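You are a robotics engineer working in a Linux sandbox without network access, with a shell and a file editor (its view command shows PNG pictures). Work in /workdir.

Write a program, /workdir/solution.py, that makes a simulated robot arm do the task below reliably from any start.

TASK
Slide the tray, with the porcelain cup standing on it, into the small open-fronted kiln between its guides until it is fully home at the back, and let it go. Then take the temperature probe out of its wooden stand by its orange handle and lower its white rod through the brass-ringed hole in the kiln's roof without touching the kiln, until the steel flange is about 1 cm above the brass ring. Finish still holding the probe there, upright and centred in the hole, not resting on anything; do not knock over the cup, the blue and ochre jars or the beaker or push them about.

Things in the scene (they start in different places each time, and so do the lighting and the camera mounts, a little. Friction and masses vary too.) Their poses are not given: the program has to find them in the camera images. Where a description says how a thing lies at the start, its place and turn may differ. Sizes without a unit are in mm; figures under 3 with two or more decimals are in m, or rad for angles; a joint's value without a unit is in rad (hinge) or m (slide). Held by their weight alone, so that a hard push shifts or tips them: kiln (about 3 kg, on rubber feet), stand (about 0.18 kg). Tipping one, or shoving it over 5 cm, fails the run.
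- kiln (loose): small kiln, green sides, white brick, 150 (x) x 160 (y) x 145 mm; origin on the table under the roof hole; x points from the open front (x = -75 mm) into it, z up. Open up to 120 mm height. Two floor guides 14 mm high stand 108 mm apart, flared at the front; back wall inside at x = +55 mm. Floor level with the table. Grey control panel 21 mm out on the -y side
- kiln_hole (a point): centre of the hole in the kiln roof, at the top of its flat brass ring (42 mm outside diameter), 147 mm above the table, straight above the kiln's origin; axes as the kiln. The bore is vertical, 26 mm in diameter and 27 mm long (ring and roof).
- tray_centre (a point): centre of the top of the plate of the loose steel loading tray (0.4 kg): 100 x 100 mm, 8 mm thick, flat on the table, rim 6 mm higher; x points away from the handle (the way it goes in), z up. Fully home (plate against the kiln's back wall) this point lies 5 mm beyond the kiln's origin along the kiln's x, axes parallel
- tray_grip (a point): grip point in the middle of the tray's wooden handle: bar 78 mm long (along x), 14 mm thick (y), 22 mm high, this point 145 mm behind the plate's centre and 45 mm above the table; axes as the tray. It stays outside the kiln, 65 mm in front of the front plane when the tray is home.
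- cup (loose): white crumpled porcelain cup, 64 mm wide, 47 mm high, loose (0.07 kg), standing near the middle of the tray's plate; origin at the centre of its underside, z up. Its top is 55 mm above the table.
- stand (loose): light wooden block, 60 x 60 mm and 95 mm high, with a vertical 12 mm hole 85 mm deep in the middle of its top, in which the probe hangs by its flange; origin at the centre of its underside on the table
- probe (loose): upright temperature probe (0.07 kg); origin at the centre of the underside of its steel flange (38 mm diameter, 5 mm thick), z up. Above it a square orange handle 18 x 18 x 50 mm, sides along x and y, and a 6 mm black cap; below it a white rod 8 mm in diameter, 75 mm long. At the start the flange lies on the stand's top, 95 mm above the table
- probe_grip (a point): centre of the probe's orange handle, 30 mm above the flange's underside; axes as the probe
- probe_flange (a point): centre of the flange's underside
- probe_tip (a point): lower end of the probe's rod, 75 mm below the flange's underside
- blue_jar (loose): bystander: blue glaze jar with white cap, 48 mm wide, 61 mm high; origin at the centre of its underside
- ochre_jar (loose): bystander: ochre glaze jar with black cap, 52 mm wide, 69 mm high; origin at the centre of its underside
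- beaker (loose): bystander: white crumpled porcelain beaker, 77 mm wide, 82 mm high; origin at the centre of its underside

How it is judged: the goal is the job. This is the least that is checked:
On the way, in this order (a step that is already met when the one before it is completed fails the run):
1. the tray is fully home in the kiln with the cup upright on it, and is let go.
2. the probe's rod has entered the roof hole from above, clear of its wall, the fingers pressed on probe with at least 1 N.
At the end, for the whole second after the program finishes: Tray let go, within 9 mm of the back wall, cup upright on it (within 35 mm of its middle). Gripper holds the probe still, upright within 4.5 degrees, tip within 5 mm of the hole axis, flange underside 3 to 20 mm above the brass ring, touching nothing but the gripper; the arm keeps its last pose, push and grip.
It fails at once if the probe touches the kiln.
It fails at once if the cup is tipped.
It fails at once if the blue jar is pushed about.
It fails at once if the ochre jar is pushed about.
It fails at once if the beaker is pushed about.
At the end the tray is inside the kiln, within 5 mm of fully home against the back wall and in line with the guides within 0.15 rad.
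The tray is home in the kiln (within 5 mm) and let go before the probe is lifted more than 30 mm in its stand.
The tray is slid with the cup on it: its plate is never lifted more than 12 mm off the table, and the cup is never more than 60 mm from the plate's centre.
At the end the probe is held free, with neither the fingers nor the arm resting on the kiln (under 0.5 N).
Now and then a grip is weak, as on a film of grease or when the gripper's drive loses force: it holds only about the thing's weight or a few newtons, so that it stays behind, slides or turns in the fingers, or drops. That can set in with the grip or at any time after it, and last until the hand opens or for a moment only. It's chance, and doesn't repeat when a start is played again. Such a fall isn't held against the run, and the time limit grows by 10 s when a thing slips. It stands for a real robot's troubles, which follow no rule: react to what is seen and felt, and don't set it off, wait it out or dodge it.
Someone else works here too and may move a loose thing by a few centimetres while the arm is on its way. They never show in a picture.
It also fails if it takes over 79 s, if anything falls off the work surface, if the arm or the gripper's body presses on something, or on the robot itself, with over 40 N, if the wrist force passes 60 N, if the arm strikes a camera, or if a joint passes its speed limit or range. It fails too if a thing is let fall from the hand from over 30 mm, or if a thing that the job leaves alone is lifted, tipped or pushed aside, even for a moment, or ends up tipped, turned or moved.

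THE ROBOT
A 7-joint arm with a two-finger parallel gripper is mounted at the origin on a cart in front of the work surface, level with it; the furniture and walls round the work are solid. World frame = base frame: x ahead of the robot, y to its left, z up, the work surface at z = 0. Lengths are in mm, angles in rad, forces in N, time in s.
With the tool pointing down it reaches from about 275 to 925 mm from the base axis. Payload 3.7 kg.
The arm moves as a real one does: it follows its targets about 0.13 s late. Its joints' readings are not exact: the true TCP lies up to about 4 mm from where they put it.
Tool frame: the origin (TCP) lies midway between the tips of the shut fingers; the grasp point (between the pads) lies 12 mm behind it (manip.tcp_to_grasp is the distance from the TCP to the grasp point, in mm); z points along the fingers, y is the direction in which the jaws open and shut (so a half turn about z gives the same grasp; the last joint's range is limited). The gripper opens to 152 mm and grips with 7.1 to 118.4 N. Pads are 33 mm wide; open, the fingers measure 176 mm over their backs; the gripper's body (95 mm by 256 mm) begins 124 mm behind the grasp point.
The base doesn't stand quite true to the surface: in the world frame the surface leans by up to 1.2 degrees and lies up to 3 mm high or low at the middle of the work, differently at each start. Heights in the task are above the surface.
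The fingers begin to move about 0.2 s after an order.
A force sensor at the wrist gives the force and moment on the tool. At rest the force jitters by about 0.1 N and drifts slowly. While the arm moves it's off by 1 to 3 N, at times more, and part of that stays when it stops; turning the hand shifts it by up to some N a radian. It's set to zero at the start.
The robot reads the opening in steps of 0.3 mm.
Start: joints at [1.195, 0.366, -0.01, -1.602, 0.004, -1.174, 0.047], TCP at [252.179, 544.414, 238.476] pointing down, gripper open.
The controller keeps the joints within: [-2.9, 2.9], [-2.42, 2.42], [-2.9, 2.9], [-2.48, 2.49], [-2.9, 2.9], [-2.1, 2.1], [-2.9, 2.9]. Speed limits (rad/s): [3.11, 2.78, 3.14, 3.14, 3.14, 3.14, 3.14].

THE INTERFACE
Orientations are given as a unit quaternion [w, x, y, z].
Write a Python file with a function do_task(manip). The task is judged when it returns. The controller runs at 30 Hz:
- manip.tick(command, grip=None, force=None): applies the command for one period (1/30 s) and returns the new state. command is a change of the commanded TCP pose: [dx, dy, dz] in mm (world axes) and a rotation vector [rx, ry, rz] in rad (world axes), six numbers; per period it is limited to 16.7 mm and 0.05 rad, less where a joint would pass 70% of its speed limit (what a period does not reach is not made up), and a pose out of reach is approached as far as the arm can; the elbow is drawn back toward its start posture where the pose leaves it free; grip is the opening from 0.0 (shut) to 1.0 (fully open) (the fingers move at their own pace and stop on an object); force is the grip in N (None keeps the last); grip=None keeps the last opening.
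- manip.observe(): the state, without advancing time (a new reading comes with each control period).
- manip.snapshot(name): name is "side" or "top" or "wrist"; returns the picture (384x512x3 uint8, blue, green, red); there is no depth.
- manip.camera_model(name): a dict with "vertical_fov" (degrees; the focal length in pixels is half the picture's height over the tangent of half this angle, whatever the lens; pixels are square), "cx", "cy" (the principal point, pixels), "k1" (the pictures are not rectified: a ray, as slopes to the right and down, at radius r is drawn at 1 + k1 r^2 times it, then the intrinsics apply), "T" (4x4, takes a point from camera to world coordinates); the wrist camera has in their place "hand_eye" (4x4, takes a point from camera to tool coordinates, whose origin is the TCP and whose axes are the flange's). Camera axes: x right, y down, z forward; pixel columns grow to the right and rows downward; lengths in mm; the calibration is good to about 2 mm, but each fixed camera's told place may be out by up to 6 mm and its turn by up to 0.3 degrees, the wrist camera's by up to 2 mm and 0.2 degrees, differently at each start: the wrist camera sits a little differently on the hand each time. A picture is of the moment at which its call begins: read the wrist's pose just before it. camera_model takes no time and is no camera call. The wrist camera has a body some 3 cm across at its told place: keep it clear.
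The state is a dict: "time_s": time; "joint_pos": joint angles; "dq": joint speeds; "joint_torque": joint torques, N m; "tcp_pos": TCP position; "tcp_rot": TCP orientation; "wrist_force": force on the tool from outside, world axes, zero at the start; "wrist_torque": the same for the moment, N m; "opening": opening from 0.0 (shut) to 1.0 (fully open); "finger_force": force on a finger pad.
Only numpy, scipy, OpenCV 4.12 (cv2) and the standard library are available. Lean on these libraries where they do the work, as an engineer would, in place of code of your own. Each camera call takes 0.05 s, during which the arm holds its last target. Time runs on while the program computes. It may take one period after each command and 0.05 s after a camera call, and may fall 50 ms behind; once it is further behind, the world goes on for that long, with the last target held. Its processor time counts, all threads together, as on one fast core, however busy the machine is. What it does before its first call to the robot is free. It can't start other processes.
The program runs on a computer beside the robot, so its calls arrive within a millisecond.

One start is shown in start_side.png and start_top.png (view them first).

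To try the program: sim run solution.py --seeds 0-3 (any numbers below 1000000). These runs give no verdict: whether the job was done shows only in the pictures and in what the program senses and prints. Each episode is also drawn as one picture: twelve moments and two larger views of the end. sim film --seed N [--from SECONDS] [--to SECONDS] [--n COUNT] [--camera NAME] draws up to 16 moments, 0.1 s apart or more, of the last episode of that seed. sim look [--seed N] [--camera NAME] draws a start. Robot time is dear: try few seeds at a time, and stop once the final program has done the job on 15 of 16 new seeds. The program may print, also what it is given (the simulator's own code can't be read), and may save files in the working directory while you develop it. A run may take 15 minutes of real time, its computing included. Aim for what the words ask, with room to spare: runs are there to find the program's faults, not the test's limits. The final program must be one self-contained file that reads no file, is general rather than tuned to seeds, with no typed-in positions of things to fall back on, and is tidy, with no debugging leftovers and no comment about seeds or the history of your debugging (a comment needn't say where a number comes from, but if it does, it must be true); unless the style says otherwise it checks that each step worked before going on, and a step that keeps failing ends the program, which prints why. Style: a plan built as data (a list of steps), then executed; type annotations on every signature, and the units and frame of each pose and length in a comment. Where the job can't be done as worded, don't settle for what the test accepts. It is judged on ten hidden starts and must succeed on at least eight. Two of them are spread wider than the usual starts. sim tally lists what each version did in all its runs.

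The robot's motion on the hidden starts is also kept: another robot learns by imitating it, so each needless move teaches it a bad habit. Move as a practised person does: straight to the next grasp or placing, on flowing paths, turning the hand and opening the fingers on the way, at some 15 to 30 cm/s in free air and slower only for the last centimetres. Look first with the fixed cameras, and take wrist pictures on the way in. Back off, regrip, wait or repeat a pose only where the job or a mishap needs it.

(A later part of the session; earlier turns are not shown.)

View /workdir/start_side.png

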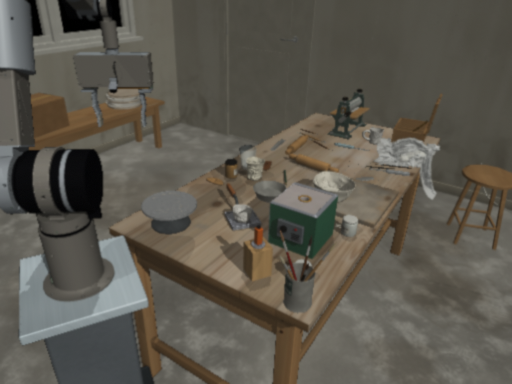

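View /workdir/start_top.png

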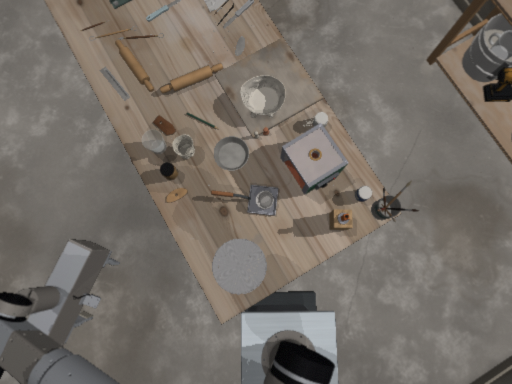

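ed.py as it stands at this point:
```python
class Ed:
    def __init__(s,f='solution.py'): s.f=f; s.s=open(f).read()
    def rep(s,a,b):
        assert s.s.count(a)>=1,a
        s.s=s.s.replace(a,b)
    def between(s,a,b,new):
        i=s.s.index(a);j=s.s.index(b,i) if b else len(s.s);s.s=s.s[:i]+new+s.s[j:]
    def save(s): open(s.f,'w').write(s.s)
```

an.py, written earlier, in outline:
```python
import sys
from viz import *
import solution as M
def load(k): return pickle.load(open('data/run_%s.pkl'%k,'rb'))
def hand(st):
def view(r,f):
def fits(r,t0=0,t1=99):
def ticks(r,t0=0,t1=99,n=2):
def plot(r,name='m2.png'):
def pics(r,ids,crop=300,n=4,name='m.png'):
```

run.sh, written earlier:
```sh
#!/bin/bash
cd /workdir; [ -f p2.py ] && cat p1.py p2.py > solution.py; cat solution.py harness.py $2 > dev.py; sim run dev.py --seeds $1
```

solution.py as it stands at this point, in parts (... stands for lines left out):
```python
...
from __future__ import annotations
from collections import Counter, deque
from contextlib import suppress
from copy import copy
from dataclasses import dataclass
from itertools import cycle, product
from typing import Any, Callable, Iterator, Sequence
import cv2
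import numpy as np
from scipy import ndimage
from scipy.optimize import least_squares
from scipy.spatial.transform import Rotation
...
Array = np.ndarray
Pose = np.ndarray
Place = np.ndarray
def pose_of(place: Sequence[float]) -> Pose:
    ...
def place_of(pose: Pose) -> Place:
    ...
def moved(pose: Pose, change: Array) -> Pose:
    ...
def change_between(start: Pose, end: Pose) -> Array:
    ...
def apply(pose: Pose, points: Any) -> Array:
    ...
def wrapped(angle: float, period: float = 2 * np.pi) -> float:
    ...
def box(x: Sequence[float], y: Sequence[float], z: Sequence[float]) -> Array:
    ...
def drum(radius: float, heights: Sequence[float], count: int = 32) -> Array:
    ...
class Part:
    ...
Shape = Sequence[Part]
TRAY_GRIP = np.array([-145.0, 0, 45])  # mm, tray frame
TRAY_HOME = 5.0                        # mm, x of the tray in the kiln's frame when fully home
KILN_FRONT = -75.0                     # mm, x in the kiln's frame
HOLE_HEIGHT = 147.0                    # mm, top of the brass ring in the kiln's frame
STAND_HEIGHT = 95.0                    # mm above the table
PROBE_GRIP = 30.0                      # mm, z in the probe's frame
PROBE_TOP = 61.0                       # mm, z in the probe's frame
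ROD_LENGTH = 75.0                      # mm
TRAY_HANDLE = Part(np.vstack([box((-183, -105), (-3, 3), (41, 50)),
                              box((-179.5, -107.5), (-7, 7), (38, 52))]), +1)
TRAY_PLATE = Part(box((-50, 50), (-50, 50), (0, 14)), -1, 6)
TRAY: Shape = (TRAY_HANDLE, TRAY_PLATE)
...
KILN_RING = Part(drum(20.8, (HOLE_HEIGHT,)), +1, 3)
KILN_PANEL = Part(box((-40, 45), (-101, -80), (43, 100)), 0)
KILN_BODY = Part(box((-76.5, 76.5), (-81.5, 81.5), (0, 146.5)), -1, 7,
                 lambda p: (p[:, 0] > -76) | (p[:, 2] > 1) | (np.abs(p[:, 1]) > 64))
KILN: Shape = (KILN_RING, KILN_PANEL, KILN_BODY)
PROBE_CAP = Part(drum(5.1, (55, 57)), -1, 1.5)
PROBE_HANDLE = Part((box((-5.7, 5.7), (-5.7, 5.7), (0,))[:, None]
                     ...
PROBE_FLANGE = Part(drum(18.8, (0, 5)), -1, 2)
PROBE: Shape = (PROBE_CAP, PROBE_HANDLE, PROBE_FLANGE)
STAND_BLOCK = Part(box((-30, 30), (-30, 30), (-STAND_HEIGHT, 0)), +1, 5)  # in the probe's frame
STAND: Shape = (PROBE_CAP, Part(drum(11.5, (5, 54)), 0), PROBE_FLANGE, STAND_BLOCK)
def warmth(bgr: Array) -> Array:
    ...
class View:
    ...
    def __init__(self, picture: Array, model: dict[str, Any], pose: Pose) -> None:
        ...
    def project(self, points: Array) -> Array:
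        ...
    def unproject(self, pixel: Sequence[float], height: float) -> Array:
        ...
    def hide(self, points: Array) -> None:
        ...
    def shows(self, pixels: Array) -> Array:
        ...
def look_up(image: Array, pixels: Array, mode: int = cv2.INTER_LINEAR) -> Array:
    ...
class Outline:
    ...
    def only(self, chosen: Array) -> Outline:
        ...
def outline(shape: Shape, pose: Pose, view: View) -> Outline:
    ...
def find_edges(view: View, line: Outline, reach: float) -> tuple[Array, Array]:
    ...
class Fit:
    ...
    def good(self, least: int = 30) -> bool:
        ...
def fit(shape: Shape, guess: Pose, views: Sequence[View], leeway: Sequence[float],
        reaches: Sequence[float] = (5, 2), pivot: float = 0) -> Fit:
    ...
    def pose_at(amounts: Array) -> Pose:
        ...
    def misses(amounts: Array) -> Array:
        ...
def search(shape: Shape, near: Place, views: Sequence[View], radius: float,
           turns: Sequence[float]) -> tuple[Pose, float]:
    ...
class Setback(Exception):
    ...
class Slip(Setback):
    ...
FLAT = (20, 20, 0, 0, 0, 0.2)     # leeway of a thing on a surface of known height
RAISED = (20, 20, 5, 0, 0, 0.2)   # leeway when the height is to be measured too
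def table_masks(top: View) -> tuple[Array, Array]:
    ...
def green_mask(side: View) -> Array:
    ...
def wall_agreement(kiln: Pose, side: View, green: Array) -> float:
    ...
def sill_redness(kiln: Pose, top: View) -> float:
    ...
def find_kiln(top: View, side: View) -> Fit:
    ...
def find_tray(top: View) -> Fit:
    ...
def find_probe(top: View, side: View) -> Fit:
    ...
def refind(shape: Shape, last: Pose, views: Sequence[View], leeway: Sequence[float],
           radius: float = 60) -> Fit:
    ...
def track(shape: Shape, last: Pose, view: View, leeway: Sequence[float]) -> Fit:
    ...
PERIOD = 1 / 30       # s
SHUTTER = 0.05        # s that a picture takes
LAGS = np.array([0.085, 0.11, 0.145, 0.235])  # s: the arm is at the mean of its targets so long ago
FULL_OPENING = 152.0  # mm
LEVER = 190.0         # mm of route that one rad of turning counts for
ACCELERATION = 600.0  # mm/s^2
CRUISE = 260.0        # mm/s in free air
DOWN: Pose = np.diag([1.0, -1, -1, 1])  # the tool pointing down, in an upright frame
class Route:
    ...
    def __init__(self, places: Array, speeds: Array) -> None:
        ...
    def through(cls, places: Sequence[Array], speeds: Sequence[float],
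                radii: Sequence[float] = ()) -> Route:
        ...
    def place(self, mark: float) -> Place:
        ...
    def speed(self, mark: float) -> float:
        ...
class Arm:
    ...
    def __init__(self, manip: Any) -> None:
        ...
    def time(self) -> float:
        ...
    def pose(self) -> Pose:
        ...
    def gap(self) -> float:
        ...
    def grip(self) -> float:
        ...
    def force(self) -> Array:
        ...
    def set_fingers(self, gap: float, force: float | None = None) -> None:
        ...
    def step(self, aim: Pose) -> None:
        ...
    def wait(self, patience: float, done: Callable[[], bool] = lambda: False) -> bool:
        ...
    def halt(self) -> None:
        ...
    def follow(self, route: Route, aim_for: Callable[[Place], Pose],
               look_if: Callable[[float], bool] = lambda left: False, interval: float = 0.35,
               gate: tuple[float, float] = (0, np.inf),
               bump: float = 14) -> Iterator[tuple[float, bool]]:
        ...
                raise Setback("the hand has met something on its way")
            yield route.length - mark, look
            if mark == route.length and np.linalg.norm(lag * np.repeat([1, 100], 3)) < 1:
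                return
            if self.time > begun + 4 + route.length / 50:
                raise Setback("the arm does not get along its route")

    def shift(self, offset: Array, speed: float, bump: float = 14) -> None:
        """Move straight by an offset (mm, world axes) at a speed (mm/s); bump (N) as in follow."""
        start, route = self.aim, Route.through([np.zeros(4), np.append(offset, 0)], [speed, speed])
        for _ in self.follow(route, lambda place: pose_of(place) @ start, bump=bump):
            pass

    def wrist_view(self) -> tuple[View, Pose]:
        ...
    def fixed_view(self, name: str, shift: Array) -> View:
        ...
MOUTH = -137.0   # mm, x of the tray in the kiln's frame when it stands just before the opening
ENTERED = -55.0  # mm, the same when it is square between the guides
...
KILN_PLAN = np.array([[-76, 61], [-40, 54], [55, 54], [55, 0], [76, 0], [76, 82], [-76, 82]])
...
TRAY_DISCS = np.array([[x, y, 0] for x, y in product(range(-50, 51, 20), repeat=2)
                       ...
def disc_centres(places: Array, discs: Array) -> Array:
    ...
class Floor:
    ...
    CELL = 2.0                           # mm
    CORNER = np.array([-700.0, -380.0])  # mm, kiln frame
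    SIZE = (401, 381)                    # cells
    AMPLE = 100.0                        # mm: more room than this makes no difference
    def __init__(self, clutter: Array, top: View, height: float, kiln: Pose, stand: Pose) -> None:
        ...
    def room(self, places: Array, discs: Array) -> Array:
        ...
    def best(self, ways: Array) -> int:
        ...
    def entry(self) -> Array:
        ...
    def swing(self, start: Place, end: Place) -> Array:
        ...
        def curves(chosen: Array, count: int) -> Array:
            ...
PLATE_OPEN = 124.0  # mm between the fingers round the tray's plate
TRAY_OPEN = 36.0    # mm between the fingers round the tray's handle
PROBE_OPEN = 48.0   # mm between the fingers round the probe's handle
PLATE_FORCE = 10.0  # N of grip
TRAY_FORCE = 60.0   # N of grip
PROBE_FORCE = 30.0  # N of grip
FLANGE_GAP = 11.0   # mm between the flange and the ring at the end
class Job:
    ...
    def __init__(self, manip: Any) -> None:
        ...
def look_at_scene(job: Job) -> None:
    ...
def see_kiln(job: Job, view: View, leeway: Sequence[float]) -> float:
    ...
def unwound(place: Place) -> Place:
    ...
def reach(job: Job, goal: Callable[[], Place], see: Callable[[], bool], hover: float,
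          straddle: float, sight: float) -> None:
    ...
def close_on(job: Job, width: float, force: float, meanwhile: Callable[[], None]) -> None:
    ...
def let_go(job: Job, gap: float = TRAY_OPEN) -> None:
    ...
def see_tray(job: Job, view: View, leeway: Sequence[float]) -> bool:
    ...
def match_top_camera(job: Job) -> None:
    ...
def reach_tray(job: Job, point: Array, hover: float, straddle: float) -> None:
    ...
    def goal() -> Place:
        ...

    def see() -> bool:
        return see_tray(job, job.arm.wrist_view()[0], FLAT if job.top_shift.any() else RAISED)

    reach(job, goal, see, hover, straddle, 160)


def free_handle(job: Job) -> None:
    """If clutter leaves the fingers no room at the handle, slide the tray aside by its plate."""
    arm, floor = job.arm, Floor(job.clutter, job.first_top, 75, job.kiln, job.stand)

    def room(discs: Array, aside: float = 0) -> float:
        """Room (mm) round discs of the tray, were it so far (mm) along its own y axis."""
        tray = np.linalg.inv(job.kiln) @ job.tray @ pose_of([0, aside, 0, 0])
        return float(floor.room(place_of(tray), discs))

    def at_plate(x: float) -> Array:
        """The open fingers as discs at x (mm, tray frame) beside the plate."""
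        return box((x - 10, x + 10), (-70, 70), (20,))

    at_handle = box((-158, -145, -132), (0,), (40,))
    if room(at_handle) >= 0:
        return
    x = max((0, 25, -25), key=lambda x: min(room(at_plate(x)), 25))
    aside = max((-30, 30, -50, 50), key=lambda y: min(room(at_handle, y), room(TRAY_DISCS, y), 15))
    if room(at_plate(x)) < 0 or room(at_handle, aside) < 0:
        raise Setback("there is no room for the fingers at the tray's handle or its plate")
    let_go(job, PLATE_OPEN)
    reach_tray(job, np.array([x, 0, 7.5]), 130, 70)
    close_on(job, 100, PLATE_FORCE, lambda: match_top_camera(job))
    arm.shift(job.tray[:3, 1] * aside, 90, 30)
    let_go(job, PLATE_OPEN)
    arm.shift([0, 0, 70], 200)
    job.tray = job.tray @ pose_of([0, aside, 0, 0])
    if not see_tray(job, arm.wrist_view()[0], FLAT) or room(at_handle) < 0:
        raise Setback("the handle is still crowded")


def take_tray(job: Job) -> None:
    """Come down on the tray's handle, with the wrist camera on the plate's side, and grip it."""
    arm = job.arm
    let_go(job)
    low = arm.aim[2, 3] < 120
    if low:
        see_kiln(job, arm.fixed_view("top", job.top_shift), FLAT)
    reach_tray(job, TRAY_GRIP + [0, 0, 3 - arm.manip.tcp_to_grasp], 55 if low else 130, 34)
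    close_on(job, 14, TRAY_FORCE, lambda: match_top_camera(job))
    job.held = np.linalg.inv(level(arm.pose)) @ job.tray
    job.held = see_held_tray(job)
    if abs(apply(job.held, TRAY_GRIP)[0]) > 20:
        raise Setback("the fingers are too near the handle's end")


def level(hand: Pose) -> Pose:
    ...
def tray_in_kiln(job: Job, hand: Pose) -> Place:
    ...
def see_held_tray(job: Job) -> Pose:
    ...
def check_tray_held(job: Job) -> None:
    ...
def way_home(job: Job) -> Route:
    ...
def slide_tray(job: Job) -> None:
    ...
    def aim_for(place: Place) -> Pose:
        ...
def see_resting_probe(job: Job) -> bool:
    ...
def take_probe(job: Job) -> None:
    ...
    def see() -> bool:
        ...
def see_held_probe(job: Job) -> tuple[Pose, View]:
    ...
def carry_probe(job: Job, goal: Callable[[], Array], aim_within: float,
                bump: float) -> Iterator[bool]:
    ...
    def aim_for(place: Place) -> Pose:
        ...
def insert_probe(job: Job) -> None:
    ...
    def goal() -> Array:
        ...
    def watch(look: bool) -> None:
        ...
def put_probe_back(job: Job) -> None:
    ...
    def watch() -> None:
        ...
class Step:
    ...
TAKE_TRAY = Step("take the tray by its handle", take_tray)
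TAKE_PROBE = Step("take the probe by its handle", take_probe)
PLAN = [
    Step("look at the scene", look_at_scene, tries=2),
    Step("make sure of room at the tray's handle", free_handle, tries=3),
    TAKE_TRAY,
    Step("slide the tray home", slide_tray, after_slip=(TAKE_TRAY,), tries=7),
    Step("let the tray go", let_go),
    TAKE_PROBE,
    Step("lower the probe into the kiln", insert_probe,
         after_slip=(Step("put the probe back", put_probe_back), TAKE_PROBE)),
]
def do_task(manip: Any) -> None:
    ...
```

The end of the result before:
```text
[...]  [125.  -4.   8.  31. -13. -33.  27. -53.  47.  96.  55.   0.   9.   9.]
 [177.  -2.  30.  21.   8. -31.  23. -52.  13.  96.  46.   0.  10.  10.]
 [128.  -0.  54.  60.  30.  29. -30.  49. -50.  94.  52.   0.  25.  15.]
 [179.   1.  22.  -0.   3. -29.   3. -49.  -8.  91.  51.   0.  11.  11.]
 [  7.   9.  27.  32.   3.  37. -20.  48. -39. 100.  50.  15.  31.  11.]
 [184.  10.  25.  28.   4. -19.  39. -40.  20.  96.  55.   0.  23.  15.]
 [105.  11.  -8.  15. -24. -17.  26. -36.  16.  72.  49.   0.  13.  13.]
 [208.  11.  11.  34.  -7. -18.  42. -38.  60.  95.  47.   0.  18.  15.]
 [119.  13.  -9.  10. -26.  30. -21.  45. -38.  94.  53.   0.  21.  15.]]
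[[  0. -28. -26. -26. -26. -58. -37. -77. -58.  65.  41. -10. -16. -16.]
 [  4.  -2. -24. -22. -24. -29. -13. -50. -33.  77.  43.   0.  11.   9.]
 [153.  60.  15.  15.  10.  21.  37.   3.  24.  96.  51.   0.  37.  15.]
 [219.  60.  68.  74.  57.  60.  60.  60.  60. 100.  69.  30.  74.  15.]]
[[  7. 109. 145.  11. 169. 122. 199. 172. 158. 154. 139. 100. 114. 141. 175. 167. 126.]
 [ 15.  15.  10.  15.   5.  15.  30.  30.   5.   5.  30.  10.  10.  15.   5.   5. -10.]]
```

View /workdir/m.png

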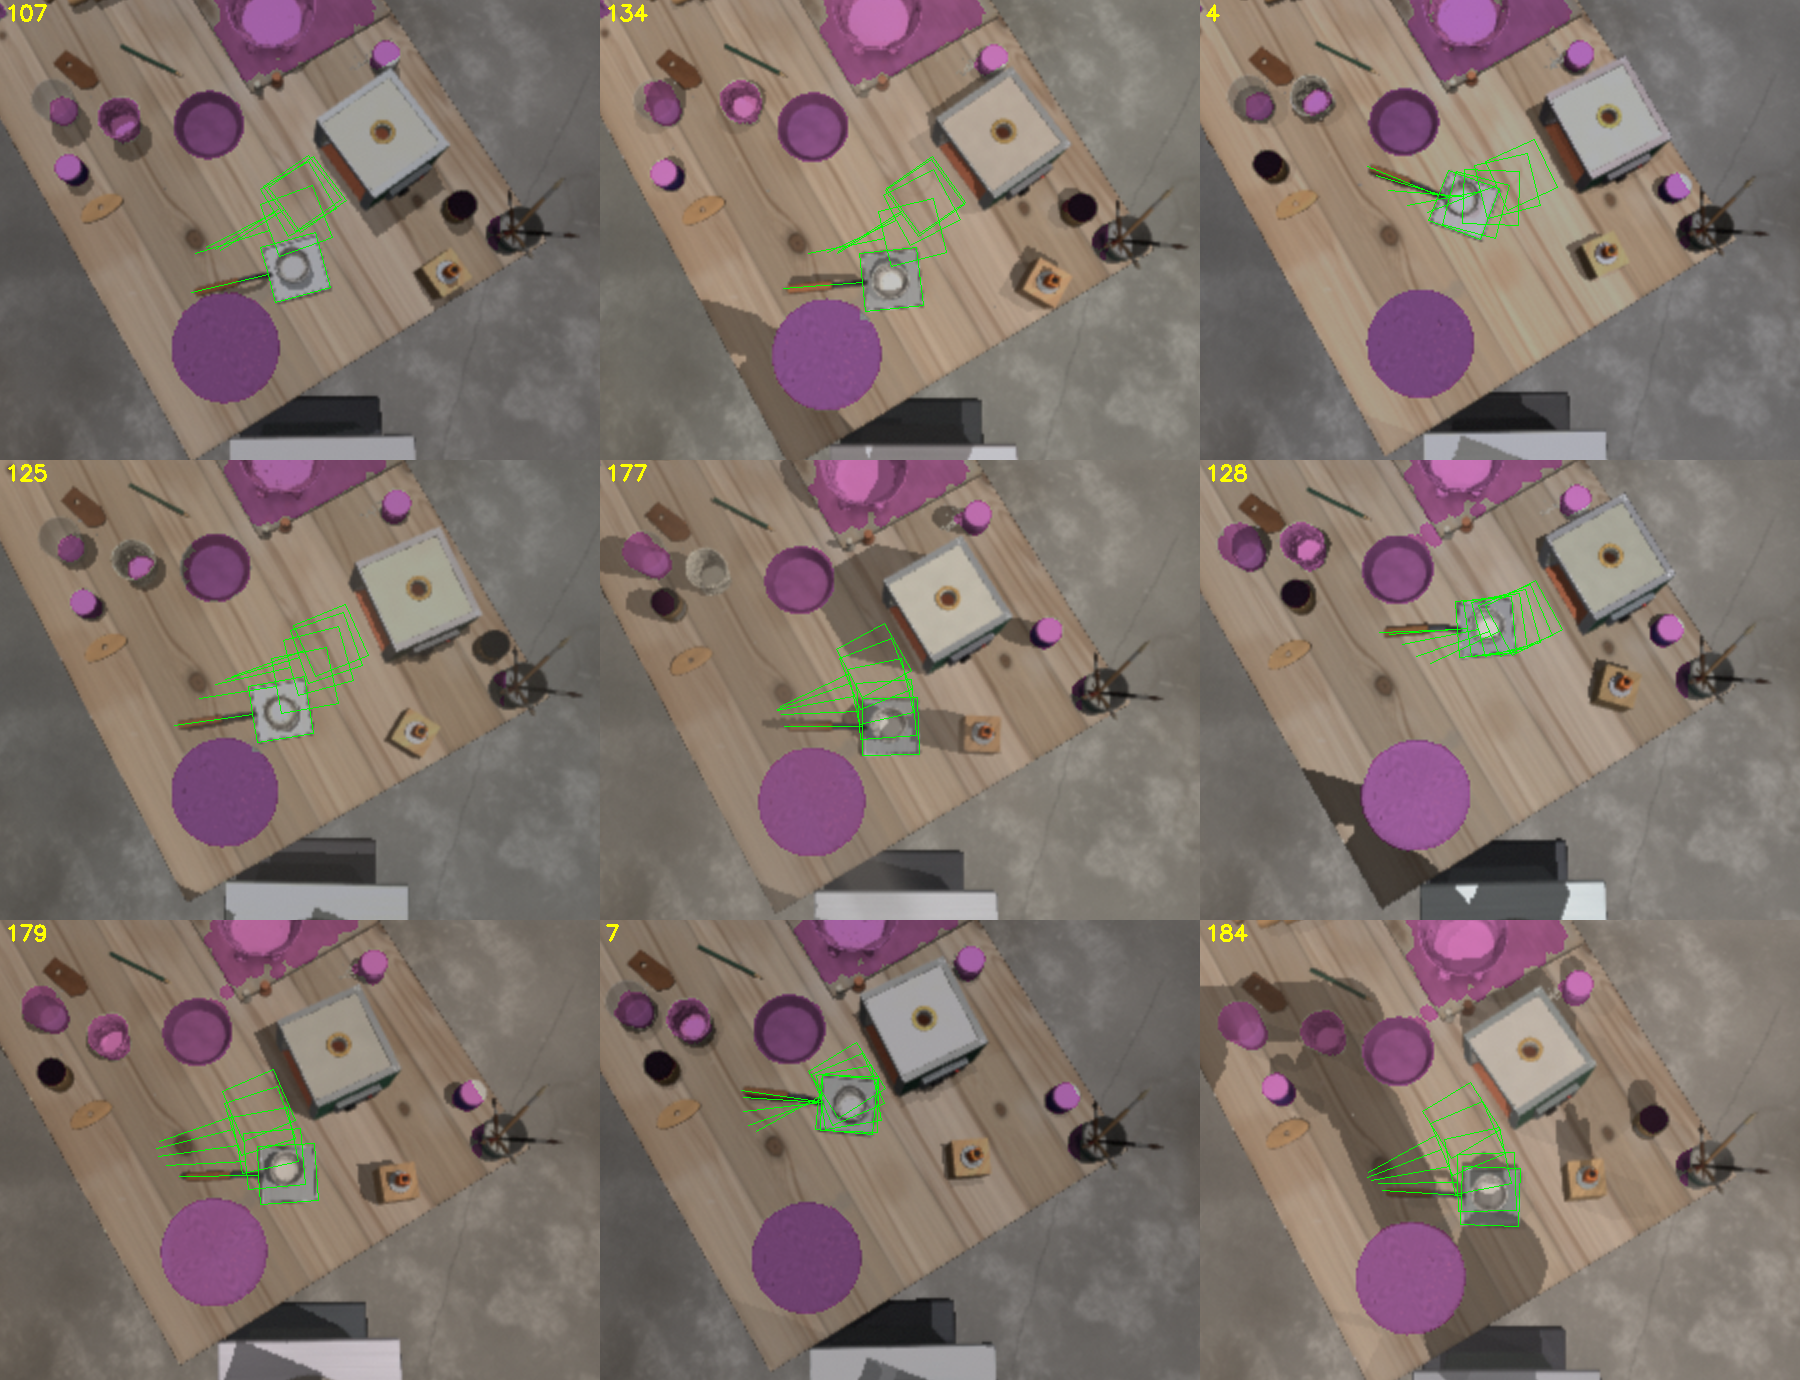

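```bash
cd /workdir && cat > e21.py <<'E'
from ed import *
e=Ed()
e.between('def free_handle','def take_tray','''def free_handle(job: Job) -> None:
    """If clutter leaves the fingers no room at the handle, slide the tray aside by its plate."""
    arm, floor = job.arm, Floor(job.clutter, job.first_top, 75, job.kiln, job.stand)
    at_handle = box((-158, -145, -132), (0,), (37,))  # the open fingers as discs of the tray

    def room(among: Floor, discs: Array, y: float = 0) -> float:
        """Room (mm) round discs of the tray, were it so far (mm) along its own y axis."""
        tray = np.linalg.inv(job.kiln) @ job.tray @ pose_of([0, y, 0, 0])
        return float(among.room(place_of(tray), discs))

    def least_room(x: float, y: float) -> float:
        """Room (mm) to grip the plate at x and slide it by y (mm, tray frame)."""
        fingers = box((x - 10, x + 10), (-70, 70), (20,))
        body = box((x,), (-90, -45, 0, 45, 90), (58,))
        return min(room(floor, at_handle, y), room(floor, TRAY_DISCS, y), room(floor, fingers),
                   room(floor, fingers, y), room(tall, body), room(tall, body, y))

    if room(floor, at_handle) >= 0:
        return
    tall = Floor(0 * job.clutter, job.first_top, 0, job.kiln, job.stand)
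    x, y = max(product((0, 25, -25), (-30, 30, -50, 50)), key=lambda way: min(least_room(*way), 14))
    if least_room(x, y) < 0:
        raise Setback("there is no room for the fingers at the tray's handle or at its plate")
    let_go(job, PLATE_OPEN)
    reach_tray(job, np.array([x, 0, 7.5]), 130, 70)
    close_on(job, 100, PLATE_FORCE, lambda: match_top_camera(job))
    arm.shift(job.tray[:3, 1] * y, 90, 30)
    let_go(job, PLATE_OPEN)
    arm.shift([0, 0, 70], 200)
    job.tray = job.tray @ pose_of([0, y, 0, 0])
    if not see_tray(job, arm.wrist_view()[0], FLAT) or room(floor, at_handle) < 0:
        raise Setback("the handle is still crowded")


''')
e.rep("def shift(self, offset: Array,","def shift(self, offset: Sequence[float],")
e.save()
E
python e21.py && ./run.sh 107,134
```

```text
seed 107: ran (19.56 s, 0.14 s of it while the program computed)
  peaks (forces smoothed over 0.04 s; joint_speed as a share of its limit): {'wrist_N': 19.96, 'joint_speed': 0.34}
  printed:
    key 329306
      0.0 s  look at the scene: done
      5.8 s  make sure of room at the tray's handle: done
      7.9 s  take the tray by its handle: done
     10.5 s  slide the tray home: done
     10.8 s  let the tray go: done
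     13.8 s  take the probe by its handle: done
     17.3 s  tip 0.2 mm off the axis, flange 11.7 mm above the ring, lean 0.1 degrees
     17.3 s  lower the probe into the kiln: done
    after hold: tip [-0.5  0.7] gap 11.5 lean 0.1
seed 134: ran (19.9 s, 0.13 s of it while the program computed)
  peaks (forces smoothed over 0.04 s; joint_speed as a share of its limit): {'wrist_N': 16.64, 'joint_speed': 0.37}; upsets: ['kiln was moved 31 mm at 9.5 s']
  printed:
    key 365732
      0.0 s  look at the scene: done
      5.6 s  make sure of room at the tray's handle: done
      7.8 s  take the tray by its handle: done
      9.8 s  slide the tray home: the kiln has been moved
     10.9 s  slide the tray home: done
     11.2 s  let the tray go: done
     14.1 s  take the probe by its handle: done
     17.6 s  tip 0.3 mm off the axis, flange 11.4 mm above the ring, lean 0.2 degrees
     17.6 s  lower the probe into the kiln: done
    after hold: tip [-0.7  0.1] gap 11.3 lean 0.2
seed 107 drawn, picture: /workdir/pics/film_44_107.png
seed 134 drawn, picture: /workdir/pics/film_44_134.png
2 run
```

View /workdir/pics/film_44_107.png

```bash
cd /workdir && OMP_NUM_THREADS=1 python - <<'E'
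from an import *
for k in (329306,365732):
    summary(k);r=load(k)
    ticks(r,3.2,6,4)
plot(load(329306))
E
```

View /workdir/m2.png

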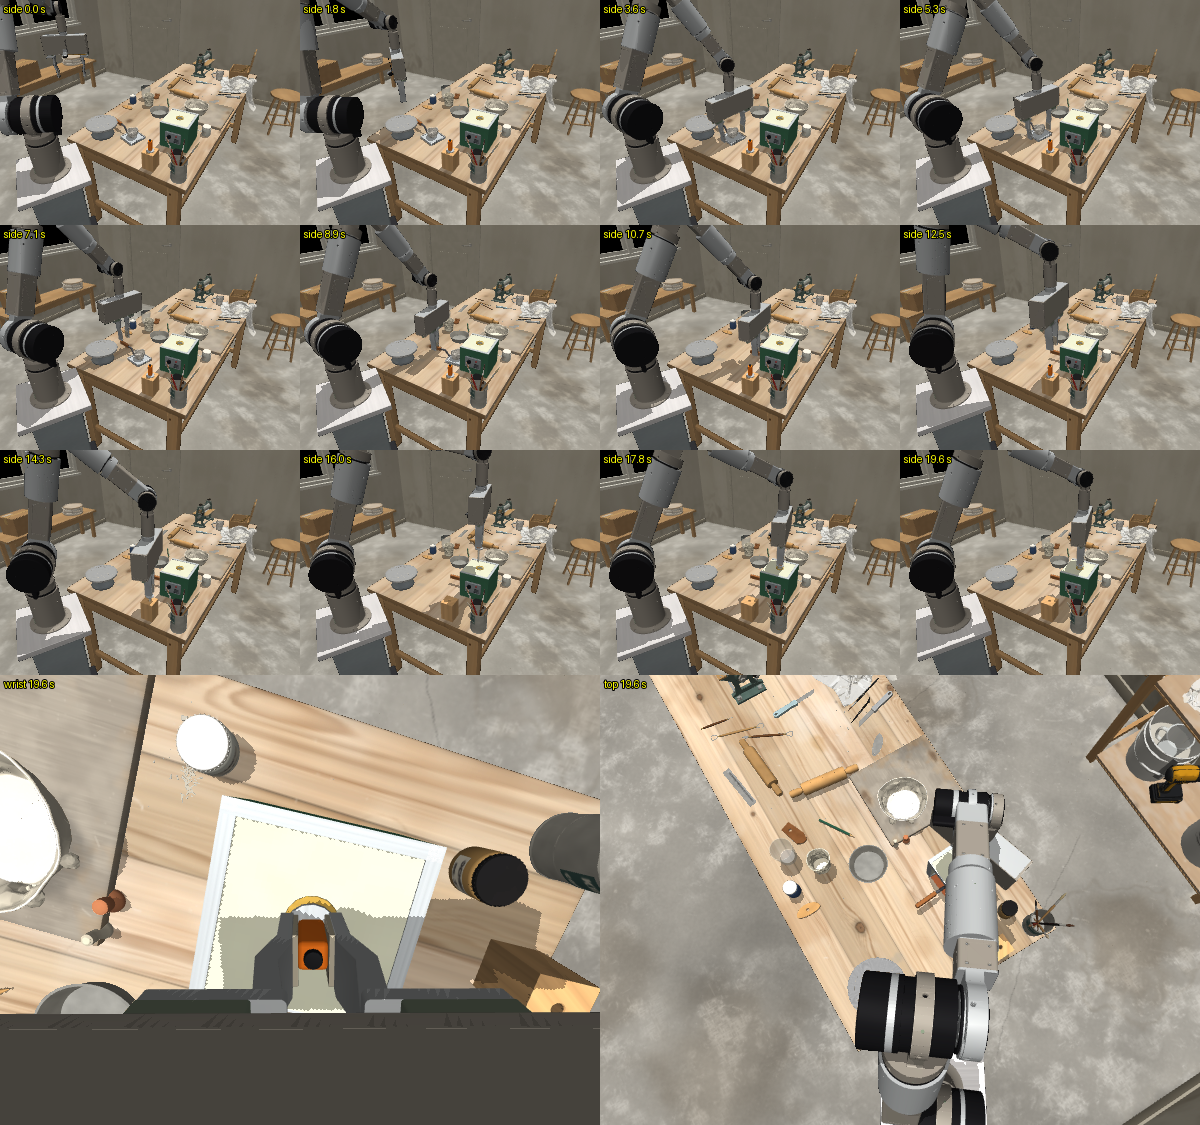

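```text
329306  tray maxF [-1.  4. 15.] @8.8 minff 60 probe maxF [ 1. -1.  5.] @13.9 minff 30 trayz -3.1..4.3 kiln top->wrist [ 0.9 -0.3  1.9 -0.2] j7max 1.68
3.26 [443.4  34.6  63.4] v 169 miss [-4.6  1.2 -1.9] trim [0. 0. 0.] F [ 0.2  0.5 -2. ] gap 124.1 ff 0.0
3.39 [443.1  35.2  42.7] v 156 miss [-5.2  0.3 -2.2] trim [0. 0. 0.] F [-0.2  0.8 -0.5] gap 124.1 ff 0.0
3.52 [442.4  35.7  24.6] v 119 miss [-5.   0.5 -3.2] trim [0. 0. 0.] F [ 0.4  0.2 -0.6] gap 124.1 ff 0.0
3.66 [440.2  36.7  13.3] v  65 miss [-3.3 -0.  -2.7] trim [0. 0. 0.] F [-0.1  1.1 -1.3] gap 124.1 ff 0.0
3.84 [438.4  38.6   8.6] v  18 miss [-1.7 -1.4 -2. ] trim [0. 0. 0.] F [-0.3  0.8  0.2] gap 124.1 ff 0.0
3.98 [437.7  37.6   7.6] v  13 miss [-0.6 -1.2 -0.8] trim [0. 0. 0.] F [0.1 0.6 0.1] gap 106.7 ff 0.0
4.11 [437.7  37.2   6.8] v   6 miss [-0.3 -0.6  0.1] trim [0. 0. 0.] F [-0.4  2.9 19.4] gap 99.6 ff 10.0
4.24 [437.7  37.    6. ] v   6 miss [ 0.8 -0.2  0.9] trim [0. 0. 0.] F [-4.1  1.8 19.8] gap 99.6 ff 10.0
4.38 [446.2  39.1   6.7] v 104 miss [3.3 0.6 0.7] trim [0. 0. 0.] F [-1.2 -0.2 -4.9] gap 99.6 ff 10.0
4.51 [460.9  42.7   7.4] v 109 miss [ 0.1 -0.4 -0.2] trim [0. 0. 0.] F [ 0.3  1.1 -4.9] gap 99.6 ff 10.0
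4.64 [473.7  45.8   7.4] v  94 miss [-1.5 -0.8 -0.3] trim [0. 0. 0.] F [ 1.2 -0.4 -4.9] gap 99.6 ff 10.0
4.78 [483.2  47.9   7.3] v  52 miss [-1.7 -0.7 -0.2] trim [0. 0. 0.] F [ 0.8  0.9 -4.6] gap 99.6 ff 10.0
4.91 [485.6  48.5   7.2] v   5 miss [-0.5 -0.4 -0.2] trim [0. 0. 0.] F [ 0.   0.6 -4.3] gap 99.6 ff 10.0
5.04 [485.8  48.4   6.6] v   5 miss [ 0.2 -0.2  0.3] trim [0. 0. 0.] F [-0.6  0.8 -0.3] gap 107.2 ff 0.0
5.17 [486.1  48.4   6.1] v   5 miss [-0.1 -0.1  0.9] trim [0. 0. 0.] F [ 0.3  0.8 -0.1] gap 122.8 ff 0.0
5.31 [484.6  48.1  10.3] v  68 miss [0.5 0.1 1.5] trim [0. 0. 0.] F [-0.1  0.7 -1.7] gap 123.8 ff 0.0
5.44 [482.9  48.2  26.4] v 157 miss [ 3.4  0.4 -0.3] trim [0. 0. 0.] F [-0.3  0.4 -2. ] gap 124.1 ff 0.0
5.58 [485.1  48.6  50.3] v 177 miss [ 1.3 -0.4 -2.6] trim [0. 0. 0.] F [-0.6  0.1  1. ] gap 124.1 ff 0.0
5.71 [486.2  48.2  68.2] v 106 miss [-0.1  0.  -2.9] trim [0. 0. 0.] F [ 0.3 -0.1  1.1] gap 124.1 ff 0.0
5.94 [486.   46.8  77.4] v  20 miss [-0.5  0.5 -2. ] trim [0. 0. 0.] F [ 0.5  0.8 -0.2] gap 124.1 ff 0.0
365732  tray maxF [-2.  5. 14.] @8.1 minff 60 probe maxF [ 2. -0.  5.] @14.3 minff 30 trayz -5.7..1.6 kiln top->wrist [ 1.7  1.7 -2.8  0.2] j7max 1.84
3.20 [435.   19.5  76.6] v 149 miss [-4.3  1.3 -2.5] trim [0. 0. 0.] F [0.3 1.3 0.1] gap 124.1 ff 0.0
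3.38 [435.4  21.9  47.2] v 151 miss [-5.1  0.2 -3. ] trim [0. 0. 0.] F [-0.1  1.   1. ] gap 124.1 ff 0.0
3.52 [435.4  22.5  27.6] v 135 miss [-5.4  0.4 -3.5] trim [0. 0. 0.] F [ 0.6  1.2 -0.3] gap 124.1 ff 0.0
3.65 [433.8  23.7  13.9] v  85 miss [-4.3  0.1 -3. ] trim [0. 0. 0.] F [-0.1  0.6 -0.5] gap 124.1 ff 0.0
3.78 [431.9  25.3   7.9] v  31 miss [-2.2 -0.9 -2.1] trim [0. 0. 0.] F [ 0.2  0.9 -0.7] gap 124.1 ff 0.0
3.97 [430.8  25.4   5.8] v  13 miss [-0.9 -1.6 -1.1] trim [0. 0. 0.] F [-0.3  0.6  0.1] gap 113.2 ff 0.0
4.10 [430.1  24.7   4.8] v   8 miss [-0.1 -0.7 -0.1] trim [0. 0. 0.] F [-0.7  2.8 16.2] gap 99.6 ff 10.0
4.23 [430.2  24.4   4. ] v   7 miss [ 0.3 -0.3  0.8] trim [0. 0. 0.] F [-2.   2.8 16.3] gap 99.6 ff 10.0
4.37 [435.9  24.4   4.3] v  88 miss [3.5 0.5 1. ] trim [0. 0. 0.] F [-2.4  1.1 -4. ] gap 99.6 ff 10.0
4.50 [450.4  26.1   5.3] v 107 miss [ 0.8 -0.  -0.2] trim [0. 0. 0.] F [ 1.1  1.3 -3. ] gap 99.6 ff 10.0
4.63 [458.1  26.8   5.1] v  29 miss [-0.7 -0.2 -0.2] trim [0. 0. 0.] F [ 0.7  0.6 -3.7] gap 99.6 ff 10.0
4.77 [459.1  26.9   4.8] v   5 miss [ 0.5 -0.1  0. ] trim [0. 0. 0.] F [-0.3  0.6 -2. ] gap 99.6 ff 10.0
4.90 [459.4  26.8   4.2] v   5 miss [ 0.6 -0.   0.6] trim [0. 0. 0.] F [0.3 1.  0.5] gap 113.5 ff 0.0
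5.03 [459.7  26.7   3.9] v   7 miss [ 0.4 -0.   1.3] trim [0. 0. 0.] F [ 0.4  0.6 -0.9] gap 123.3 ff 0.0
5.17 [457.1  26.4  11. ] v  89 miss [1.8 0.4 1.1] trim [0. 0. 0.] F [-2.4  1.3 -1.7] gap 124.1 ff 0.0
5.30 [458.1  27.3  30.2] v 175 miss [ 2.3 -0.3 -1.3] trim [0. 0. 0.] F [-0.3  1.3 -0.2] gap 124.1 ff 0.0
5.43 [459.9  27.   53.7] v 162 miss [ 0.3 -0.3 -3.2] trim [0. 0. 0.] F [0.2 1.  1.8] gap 124.1 ff 0.0
5.57 [460.6  26.7  69. ] v  85 miss [-0.7 -0.  -2.9] trim [0. 0. 0.] F [ 0.4 -0.1  1.1] gap 124.1 ff 0.0
5.80 [459.8  25.3  75.4] v   7 miss [-0.1  1.3 -0.8] trim [0. 0. 0.] F [-0.2  0.2 -0.2] gap 124.1 ff 0.0
5.93 [458.8  24.3  78.3] v  46 miss [ 0.9  2.3 -0.6] trim [0. 0. 0.] F [-0.2  0.4 -0.7] gap 124.1 ff 0.0
```

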